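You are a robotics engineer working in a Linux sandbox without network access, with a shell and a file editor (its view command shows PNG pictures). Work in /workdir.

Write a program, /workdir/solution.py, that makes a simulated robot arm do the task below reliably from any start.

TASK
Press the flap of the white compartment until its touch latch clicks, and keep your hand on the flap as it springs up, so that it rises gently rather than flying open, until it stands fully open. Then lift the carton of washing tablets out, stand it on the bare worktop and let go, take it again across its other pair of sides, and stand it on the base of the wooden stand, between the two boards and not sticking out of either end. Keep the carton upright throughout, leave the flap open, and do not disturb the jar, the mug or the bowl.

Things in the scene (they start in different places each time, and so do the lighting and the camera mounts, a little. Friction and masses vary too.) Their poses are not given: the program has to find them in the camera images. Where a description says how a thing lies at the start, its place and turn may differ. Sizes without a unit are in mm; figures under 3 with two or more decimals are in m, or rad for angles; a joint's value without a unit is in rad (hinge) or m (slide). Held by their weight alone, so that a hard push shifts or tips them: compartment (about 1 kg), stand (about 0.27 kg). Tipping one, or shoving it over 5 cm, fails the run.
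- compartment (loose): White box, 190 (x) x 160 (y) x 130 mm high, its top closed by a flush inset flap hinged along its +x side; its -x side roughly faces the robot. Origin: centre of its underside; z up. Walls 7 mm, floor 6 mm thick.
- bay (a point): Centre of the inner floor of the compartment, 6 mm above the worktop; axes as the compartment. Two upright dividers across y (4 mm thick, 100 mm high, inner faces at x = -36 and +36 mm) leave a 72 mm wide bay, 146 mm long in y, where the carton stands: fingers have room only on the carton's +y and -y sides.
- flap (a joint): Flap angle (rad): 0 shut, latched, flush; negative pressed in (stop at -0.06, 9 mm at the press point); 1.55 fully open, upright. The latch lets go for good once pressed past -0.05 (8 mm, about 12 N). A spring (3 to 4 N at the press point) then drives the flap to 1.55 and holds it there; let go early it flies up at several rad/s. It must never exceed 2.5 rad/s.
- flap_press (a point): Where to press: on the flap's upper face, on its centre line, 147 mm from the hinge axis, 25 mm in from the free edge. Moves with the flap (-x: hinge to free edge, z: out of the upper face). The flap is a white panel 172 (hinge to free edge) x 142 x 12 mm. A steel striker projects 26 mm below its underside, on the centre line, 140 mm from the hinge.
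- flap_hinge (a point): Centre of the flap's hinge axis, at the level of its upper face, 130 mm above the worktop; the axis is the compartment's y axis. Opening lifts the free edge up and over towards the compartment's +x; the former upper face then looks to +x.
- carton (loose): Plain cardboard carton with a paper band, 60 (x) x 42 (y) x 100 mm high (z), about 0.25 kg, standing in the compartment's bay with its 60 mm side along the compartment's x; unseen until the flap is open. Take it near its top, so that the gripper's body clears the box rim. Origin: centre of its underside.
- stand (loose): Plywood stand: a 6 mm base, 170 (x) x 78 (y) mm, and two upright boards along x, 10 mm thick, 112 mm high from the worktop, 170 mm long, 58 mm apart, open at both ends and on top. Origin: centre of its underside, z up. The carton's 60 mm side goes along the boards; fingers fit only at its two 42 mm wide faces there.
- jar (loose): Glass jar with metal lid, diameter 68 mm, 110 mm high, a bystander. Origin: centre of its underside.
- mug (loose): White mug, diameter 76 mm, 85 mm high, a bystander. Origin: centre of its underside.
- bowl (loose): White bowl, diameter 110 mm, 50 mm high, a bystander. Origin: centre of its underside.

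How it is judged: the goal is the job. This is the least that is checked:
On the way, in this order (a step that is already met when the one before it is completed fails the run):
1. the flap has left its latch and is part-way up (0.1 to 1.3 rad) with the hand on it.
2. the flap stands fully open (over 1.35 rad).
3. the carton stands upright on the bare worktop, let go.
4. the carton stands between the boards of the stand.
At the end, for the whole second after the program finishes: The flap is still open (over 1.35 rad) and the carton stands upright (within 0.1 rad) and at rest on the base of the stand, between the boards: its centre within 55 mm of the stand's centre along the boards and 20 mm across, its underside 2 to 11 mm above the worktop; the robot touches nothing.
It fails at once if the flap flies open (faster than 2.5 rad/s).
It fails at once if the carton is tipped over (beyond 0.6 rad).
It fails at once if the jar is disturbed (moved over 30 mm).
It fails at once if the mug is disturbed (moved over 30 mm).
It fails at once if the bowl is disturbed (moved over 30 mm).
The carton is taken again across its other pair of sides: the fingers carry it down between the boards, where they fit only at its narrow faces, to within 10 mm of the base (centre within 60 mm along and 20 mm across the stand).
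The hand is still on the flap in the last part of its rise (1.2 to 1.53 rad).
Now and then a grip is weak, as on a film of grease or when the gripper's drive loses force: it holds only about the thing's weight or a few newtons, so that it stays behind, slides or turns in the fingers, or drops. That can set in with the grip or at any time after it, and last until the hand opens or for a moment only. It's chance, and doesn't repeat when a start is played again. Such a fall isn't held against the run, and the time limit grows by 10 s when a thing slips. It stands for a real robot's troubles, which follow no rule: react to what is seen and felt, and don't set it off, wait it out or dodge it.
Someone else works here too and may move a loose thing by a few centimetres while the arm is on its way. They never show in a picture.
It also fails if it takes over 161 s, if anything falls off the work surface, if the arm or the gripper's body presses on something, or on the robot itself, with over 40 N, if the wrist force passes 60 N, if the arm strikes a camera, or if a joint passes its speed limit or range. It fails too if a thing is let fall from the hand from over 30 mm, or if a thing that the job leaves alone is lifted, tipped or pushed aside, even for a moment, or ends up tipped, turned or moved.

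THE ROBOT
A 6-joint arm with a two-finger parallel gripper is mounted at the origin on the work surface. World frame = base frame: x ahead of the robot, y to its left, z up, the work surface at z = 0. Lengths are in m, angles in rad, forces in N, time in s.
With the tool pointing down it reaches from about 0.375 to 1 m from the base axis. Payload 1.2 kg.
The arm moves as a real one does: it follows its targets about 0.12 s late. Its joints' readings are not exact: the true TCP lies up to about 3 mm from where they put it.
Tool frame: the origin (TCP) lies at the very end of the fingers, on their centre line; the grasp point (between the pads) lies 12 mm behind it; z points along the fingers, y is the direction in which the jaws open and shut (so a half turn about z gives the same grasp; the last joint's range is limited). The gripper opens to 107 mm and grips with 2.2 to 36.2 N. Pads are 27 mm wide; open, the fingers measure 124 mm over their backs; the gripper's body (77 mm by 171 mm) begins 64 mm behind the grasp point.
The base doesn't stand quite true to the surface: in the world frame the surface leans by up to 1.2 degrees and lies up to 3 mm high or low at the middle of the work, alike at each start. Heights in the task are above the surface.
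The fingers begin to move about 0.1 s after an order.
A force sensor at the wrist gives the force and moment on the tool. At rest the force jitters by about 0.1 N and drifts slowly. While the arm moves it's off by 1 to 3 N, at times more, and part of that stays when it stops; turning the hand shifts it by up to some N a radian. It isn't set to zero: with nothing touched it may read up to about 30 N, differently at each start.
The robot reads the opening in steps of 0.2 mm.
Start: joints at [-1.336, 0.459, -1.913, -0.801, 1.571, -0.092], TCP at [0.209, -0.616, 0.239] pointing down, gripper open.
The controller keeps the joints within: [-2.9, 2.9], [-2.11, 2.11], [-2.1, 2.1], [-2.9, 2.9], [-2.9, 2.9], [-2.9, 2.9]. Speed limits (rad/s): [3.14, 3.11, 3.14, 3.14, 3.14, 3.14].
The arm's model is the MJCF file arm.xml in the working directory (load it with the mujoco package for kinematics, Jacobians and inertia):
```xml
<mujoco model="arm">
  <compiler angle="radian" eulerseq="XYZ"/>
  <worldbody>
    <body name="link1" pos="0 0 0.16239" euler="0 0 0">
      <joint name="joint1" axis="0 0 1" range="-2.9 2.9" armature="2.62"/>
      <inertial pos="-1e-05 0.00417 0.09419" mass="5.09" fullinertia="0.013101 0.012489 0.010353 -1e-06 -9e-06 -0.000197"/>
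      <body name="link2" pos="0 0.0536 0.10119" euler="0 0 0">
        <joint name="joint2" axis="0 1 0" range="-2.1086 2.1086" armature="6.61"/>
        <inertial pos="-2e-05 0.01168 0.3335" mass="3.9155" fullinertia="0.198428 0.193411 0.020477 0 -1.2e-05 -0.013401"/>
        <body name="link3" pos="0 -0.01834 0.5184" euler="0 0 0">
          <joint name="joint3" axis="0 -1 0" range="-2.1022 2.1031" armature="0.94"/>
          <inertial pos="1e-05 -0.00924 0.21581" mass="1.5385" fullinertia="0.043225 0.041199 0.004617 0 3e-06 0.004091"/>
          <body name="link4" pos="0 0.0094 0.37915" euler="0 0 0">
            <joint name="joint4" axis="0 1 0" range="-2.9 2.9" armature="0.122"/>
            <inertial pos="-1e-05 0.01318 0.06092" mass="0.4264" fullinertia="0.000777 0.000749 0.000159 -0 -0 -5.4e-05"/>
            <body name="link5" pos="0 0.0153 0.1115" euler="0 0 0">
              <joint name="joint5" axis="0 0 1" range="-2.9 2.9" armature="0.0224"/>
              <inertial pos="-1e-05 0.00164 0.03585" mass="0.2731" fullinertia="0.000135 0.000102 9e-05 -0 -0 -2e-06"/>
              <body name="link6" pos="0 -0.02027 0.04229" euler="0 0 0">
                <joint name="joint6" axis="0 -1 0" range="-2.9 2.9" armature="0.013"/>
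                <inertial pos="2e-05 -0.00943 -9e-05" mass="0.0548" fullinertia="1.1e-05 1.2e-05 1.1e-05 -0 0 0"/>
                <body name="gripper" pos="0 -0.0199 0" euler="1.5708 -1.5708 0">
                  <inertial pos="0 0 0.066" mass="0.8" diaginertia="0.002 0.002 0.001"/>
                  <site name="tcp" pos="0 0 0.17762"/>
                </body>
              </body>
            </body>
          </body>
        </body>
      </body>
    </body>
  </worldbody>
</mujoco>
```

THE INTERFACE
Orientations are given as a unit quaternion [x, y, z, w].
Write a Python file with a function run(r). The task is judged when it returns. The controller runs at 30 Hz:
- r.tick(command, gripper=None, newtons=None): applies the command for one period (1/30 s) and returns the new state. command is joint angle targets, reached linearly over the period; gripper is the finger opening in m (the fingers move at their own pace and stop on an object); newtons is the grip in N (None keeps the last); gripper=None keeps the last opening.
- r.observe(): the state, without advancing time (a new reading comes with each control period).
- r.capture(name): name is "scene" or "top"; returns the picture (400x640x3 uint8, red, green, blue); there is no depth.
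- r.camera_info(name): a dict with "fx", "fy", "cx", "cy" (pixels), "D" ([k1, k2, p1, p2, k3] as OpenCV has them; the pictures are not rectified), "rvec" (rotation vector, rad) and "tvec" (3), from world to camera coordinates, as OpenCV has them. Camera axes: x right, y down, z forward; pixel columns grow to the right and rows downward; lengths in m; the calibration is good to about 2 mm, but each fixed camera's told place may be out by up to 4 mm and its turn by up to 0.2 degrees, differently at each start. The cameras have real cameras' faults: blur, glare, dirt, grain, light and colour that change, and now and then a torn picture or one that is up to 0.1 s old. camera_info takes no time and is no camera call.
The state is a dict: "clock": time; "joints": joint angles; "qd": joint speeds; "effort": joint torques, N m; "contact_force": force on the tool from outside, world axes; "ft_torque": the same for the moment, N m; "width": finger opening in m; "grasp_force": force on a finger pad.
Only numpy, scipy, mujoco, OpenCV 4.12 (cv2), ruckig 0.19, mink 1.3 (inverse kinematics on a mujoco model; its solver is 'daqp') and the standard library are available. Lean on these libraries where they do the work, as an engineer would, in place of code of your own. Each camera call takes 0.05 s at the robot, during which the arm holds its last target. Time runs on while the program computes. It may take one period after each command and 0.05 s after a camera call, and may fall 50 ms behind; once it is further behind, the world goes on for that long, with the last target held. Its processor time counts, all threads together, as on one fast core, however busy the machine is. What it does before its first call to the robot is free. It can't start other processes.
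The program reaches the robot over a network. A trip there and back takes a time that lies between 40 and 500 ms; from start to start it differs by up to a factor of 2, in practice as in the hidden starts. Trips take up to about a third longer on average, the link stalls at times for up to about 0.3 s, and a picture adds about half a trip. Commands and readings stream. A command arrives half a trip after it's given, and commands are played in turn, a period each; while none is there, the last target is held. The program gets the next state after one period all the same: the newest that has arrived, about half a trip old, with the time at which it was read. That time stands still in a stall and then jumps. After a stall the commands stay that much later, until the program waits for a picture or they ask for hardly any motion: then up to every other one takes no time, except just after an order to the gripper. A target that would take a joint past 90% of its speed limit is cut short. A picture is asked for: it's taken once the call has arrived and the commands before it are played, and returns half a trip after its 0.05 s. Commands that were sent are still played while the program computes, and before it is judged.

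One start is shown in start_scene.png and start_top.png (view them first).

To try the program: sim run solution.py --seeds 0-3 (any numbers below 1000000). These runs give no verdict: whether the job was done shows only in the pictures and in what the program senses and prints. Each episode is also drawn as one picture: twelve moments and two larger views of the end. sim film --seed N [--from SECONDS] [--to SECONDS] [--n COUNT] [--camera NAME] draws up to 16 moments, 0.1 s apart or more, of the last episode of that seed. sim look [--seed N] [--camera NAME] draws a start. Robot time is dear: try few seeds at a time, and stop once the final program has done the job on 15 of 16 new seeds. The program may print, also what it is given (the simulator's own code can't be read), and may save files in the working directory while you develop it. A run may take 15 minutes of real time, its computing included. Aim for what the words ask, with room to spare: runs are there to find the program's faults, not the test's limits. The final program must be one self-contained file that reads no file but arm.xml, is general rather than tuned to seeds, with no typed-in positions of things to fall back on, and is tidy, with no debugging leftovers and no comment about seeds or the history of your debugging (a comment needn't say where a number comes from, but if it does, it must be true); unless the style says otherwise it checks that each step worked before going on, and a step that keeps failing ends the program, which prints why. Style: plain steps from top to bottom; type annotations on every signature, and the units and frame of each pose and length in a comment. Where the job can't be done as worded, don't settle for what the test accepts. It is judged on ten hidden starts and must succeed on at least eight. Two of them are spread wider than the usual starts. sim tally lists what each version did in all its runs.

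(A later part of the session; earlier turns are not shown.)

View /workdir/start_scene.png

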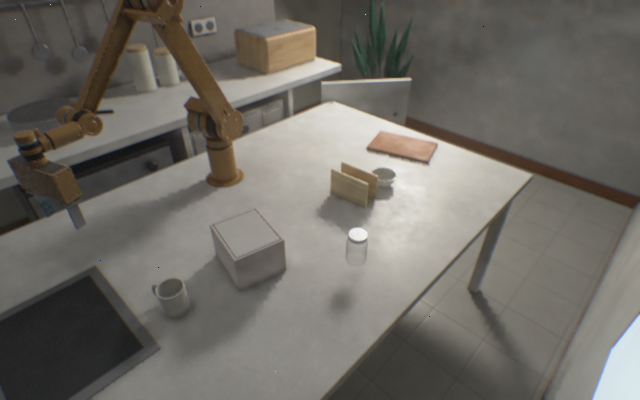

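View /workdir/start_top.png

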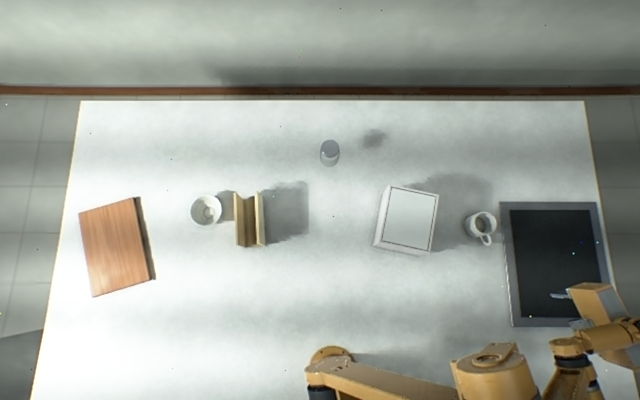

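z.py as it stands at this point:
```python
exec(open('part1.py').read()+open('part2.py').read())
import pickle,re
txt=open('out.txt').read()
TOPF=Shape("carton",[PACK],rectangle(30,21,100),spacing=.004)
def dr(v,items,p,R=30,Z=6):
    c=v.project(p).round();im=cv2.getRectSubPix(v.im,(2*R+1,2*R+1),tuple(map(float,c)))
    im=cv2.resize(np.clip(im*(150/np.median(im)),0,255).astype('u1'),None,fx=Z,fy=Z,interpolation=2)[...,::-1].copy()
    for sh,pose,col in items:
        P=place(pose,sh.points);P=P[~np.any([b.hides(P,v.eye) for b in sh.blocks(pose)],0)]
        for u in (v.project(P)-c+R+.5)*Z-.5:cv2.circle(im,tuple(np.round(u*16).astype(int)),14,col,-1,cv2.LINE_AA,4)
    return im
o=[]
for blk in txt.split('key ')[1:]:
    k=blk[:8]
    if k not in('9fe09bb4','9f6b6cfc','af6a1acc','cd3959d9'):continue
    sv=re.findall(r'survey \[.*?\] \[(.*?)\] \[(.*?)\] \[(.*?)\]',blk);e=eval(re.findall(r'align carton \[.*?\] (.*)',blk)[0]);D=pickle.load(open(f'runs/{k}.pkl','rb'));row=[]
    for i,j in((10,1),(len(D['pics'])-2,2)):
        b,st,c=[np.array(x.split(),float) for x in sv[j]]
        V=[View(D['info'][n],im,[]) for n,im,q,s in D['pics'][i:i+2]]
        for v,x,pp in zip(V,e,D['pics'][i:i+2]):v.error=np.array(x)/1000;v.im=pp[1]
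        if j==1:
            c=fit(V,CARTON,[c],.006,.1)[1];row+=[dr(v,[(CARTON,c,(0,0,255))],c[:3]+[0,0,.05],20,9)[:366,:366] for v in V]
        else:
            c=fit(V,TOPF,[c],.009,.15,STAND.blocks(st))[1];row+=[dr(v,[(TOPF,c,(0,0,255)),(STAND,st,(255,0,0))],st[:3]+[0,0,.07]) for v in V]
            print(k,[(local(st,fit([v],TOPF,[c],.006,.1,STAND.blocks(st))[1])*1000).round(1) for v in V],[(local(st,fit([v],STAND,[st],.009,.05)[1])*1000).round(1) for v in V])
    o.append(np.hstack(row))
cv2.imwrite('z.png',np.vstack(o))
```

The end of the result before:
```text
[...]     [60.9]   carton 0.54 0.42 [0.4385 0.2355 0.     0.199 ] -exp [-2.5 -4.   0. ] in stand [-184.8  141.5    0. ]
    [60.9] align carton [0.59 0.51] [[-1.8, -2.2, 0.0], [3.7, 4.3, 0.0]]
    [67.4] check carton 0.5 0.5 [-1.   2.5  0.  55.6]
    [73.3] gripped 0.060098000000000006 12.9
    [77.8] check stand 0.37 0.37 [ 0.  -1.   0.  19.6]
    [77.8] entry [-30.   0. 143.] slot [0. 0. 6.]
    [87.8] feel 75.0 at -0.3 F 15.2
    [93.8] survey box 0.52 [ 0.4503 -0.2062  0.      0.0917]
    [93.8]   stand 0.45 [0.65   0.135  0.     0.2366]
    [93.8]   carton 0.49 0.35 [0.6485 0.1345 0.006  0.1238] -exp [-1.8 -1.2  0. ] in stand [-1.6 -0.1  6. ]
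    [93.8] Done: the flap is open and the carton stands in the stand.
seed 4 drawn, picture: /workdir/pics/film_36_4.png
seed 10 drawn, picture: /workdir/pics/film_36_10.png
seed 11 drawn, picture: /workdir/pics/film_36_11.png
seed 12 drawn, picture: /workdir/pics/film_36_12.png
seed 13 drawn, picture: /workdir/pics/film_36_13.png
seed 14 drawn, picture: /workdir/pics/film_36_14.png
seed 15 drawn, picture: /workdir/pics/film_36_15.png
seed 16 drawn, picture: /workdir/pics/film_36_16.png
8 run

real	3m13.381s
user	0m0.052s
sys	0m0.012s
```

```bash
cd /workdir; sim film --seed 11 --from 39.5 --to 42.3 --n 4 --camera scene; cat > k3.py <<'E'
exec(open('part1.py').read()+open('part2.py').read())
import pickle
D=pickle.load(open('runs/a1e0ec89.pkl','rb'))
class R:
    def observe(s):return D['log'][0][2]
A=Arm(R())
def cl(box,lean,z,dx=0,q=None):
    if q is None:q=A.solve(np.r_[place(box,[dx-.011*np.sin(lean),0,z]),box[3],lean],True)
    if q is None:return '   --   '
    A.hand_pose(q);F=FLAP.moved(turn(box[3]),box[:3]);b=A.data.body('link4');Rm=WORKTOP_AXES.T@b.xmat.reshape(3,3);t=(b.xpos-WORKTOP_ORIGIN)@WORKTOP_AXES
    ys=np.linspace(-.09,.025,24);d=F.distance(np.array([[0,y,0] for y in ys])@Rm.T+t)
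    d2=F.distance(np.array([[0,.0153,s] for s in np.linspace(0,.15,16)])@Rm.T+t)
    return '%3.0f@%3.0f/%3.0f'%(d.min()*1000,ys[d.argmin()]*1000,d2.min()*1000)
for psi in(-1.3,-1.1,-.93,-.7,-.5,-.25,0,.3,.6,.9,1.2):
    print('%5.2f'%psi,*[cl(np.array([.56,0,0,psi]),-a,max(.081,.135-(.08*np.cos(a)-.022*np.sin(a)))) for a in(.48,.55,.6,.65,.7,.8)],sep='   ')
print([round(max(.081,.135-(.08*np.cos(a)-.022*np.sin(a))),4) for a in(.48,.55,.6,.65,.7,.8)])
E
python k3.py; ls -t pics | head -2; ls runs
```

```text
picture: /workdir/pics/part_0_11.png
-1.30    64@-90/147    75@-90/162    84@-90/173    93@-90/182   102@-90/192   119@-90/210
-1.10    25@-90/122    34@-90/137    43@-90/147    53@-90/157    62@-90/166    80@-90/184
-0.93    17@-90/ 97    18@-90/111    25@-90/121    34@-90/131    43@-90/140    62@-90/159
-0.70    29@-90/ 67    30@-90/ 82    33@-90/ 92    41@-90/104    49@-90/115    67@-90/136
-0.50    37@-90/ 56    40@-90/ 70    45@-90/ 81    53@-90/ 93    63@-90/105    82@-90/129
-0.25    45@-85/ 53    55@-85/ 66    63@-90/ 77    74@-90/ 89    86@-90/101   108@-90/125
 0.00    52@ 25/ 53    65@ 25/ 66    75@ 25/ 76    87@ 25/ 89   100@ 25/101   124@ 25/125
 0.30    53@ 25/ 56    67@ 25/ 71    77@ 25/ 82    89@ 25/ 94   101@ 25/106   124@ 25/129
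 0.60    72@ 25/ 81    86@ 25/ 95    96@ 25/105   107@ 25/116   118@ 25/126   138@ 25/146
 0.90   117@ 25/125   131@ 25/139   141@ 25/150   151@ 25/160   160@ 25/170   179@ 25/188
 1.20   164@ 25/159   179@ 25/174   189@ 25/184   199@ 25/194   209@ 25/203   227@ 25/220
[0.081, 0.081, np.float64(0.0814), np.float64(0.0846), np.float64(0.088), np.float64(0.095)]
part_0_11.png
film_36_16.png
1be5bc52.pkl
21e1dbd7.pkl
3b3bdc03.pkl
43ed1f8c.pkl
5a2b749c.pkl
6e353efa.pkl
8c6a0c06.pkl
91b0680b.pkl
9f6b6cfc.pkl
9fe09bb4.pkl
9ffca971.pkl
a1e0ec89.pkl
af6a1acc.pkl
b5348b29.pkl
cd3959d9.pkl
d6327a15.pkl
df75784d.pkl
```

View /workdir/pics/part_0_11.png

```bash
cd /workdir; cat > z.py <<'E'
exec(open('part1.py').read()+open('part2.py').read())
import pickle
o=[]
for k,b in(('6e353efa',[.5277,.172,0,-.6]),('91b0680b',[.507,.292,0,-.422])):
    D=pickle.load(open(f'runs/{k}.pkl','rb'))
    class R:
        def observe(s):return D['log'][0][2]
    A=Arm(R());b=np.array(b);F=FLAP.moved(turn(b[3]),b[:3])
    for q,a,s in D['log'][-40::4]+[D['log'][-1]]:
        p=A.hand_pose(q);L=A.data.body('link4');Rm=WORKTOP_AXES.T@L.xmat.reshape(3,3);t=(L.xpos-WORKTOP_ORIGIN)@WORKTOP_AXES
        print(s['clock'],p[2].round(3),A.hand_pose(s['joints'])[2].round(3),s['effort'][1:3].round(1),(F.distance(np.array([[0,y,0] for y in(-.11,-.09,-.07,-.05)])@Rm.T+t)*1000).round())
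for k,i in(('6e353efa',8),('6e353efa',9),('91b0680b',8),('91b0680b',9),('21e1dbd7',9),('21e1dbd7',13)):
    D=pickle.load(open(f'runs/{k}.pkl','rb'));n,im,q,st=D['pics'][i];A.hand_pose(q)
    L=A.data.body('link4');Rm=WORKTOP_AXES.T@L.xmat.reshape(3,3);t=(L.xpos-WORKTOP_ORIGIN)@WORKTOP_AXES
    v=View(D['info'][n],im,[]);c=v.project(t+Rm@[0,-.03,0]).round();Z=5
    p=cv2.resize(cv2.getRectSubPix(im,(111,111),tuple(map(float,c)))[...,::-1],None,fx=Z,fy=Z,interpolation=2);p=cv2.convertScaleAbs(p,alpha=1.4)
    for y in(-.09,-.05,.025):
        u=((v.project(np.array([[.027*np.cos(a),y,.027*np.sin(a)] for a in np.linspace(0,6.3,30)])@Rm.T+t)-c+55.5)*Z).astype(np.int32);cv2.polylines(p,[u],0,(0,255,0))
    o.append(p)
cv2.imwrite('z.png',np.vstack([np.hstack(o[:3]),np.hstack(o[3:])]))
E
python z.py
```

View /workdir/z.png

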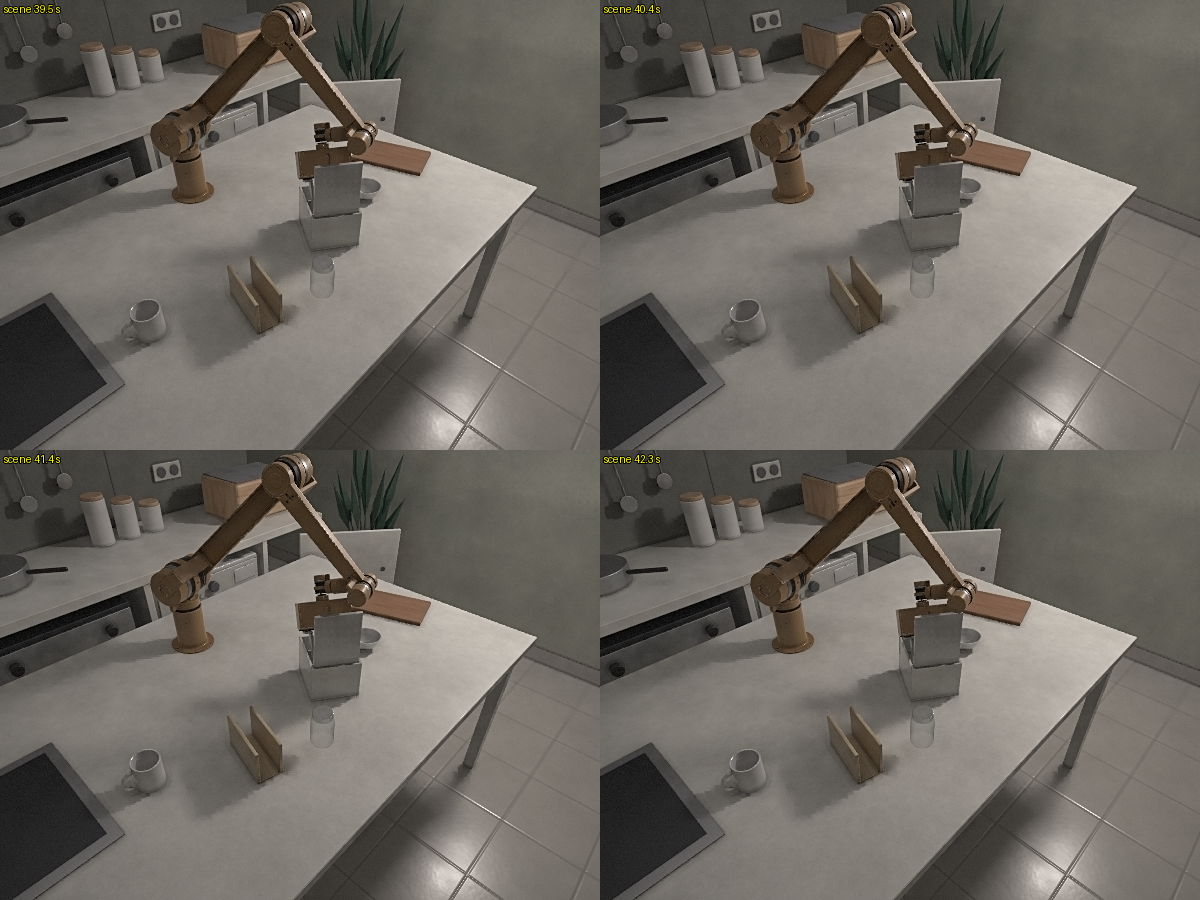

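```text
40.75 0.109 0.11 [-23.    4.1] [48. 47. 48. 55.]
40.9083 0.109 0.11 [-23.    4.1] [48. 47. 48. 55.]
41.05 0.109 0.109 [-23.3   4.1] [48. 47. 48. 55.]
41.175 0.109 0.109 [-23.2   4.1] [48. 47. 48. 55.]
41.2917 0.108 0.109 [-23.3   4.1] [47. 46. 48. 54.]
41.35 0.102 0.109 [-23.3   4.1] [41. 40. 42. 49.]
41.4833 0.092 0.109 [-23.3   4.1] [32. 31. 33. 42.]
41.7083 0.084 0.109 [-22.7   4. ] [24. 22. 25. 36.]
41.8333 0.081 0.108 [-20.1   3.8] [21. 19. 22. 35.]
41.975 0.081 0.102 [-20.1   3.8] [21. 19. 22. 34.]
42.0583 0.081 0.096 [-22.3   3.9] [21. 19. 22. 34.]
44.7083 0.109 0.109 [-24.6   4.5] [47. 46. 48. 56.]
44.8 0.109 0.109 [-24.9   4.6] [47. 46. 48. 56.]
44.8917 0.109 0.109 [-24.8   4.6] [47. 46. 48. 56.]
44.9917 0.109 0.109 [-24.8   4.5] [47. 46. 48. 56.]
45.2 0.106 0.109 [-24.9   4.5] [44. 43. 45. 54.]
45.3833 0.097 0.109 [-25.    4.5] [36. 35. 37. 47.]
45.4917 0.088 0.109 [-25.    4.5] [27. 25. 28. 41.]
45.6667 0.082 0.109 [-25.    4.5] [22. 19. 23. 38.]
45.8 0.081 0.109 [-22.7   4.4] [21. 18. 22. 37.]
45.8 0.081 0.109 [-22.7   4.4] [21. 18. 22. 37.]
45.9 0.081 0.106 [-21.    4.2] [21. 18. 22. 37.]
```

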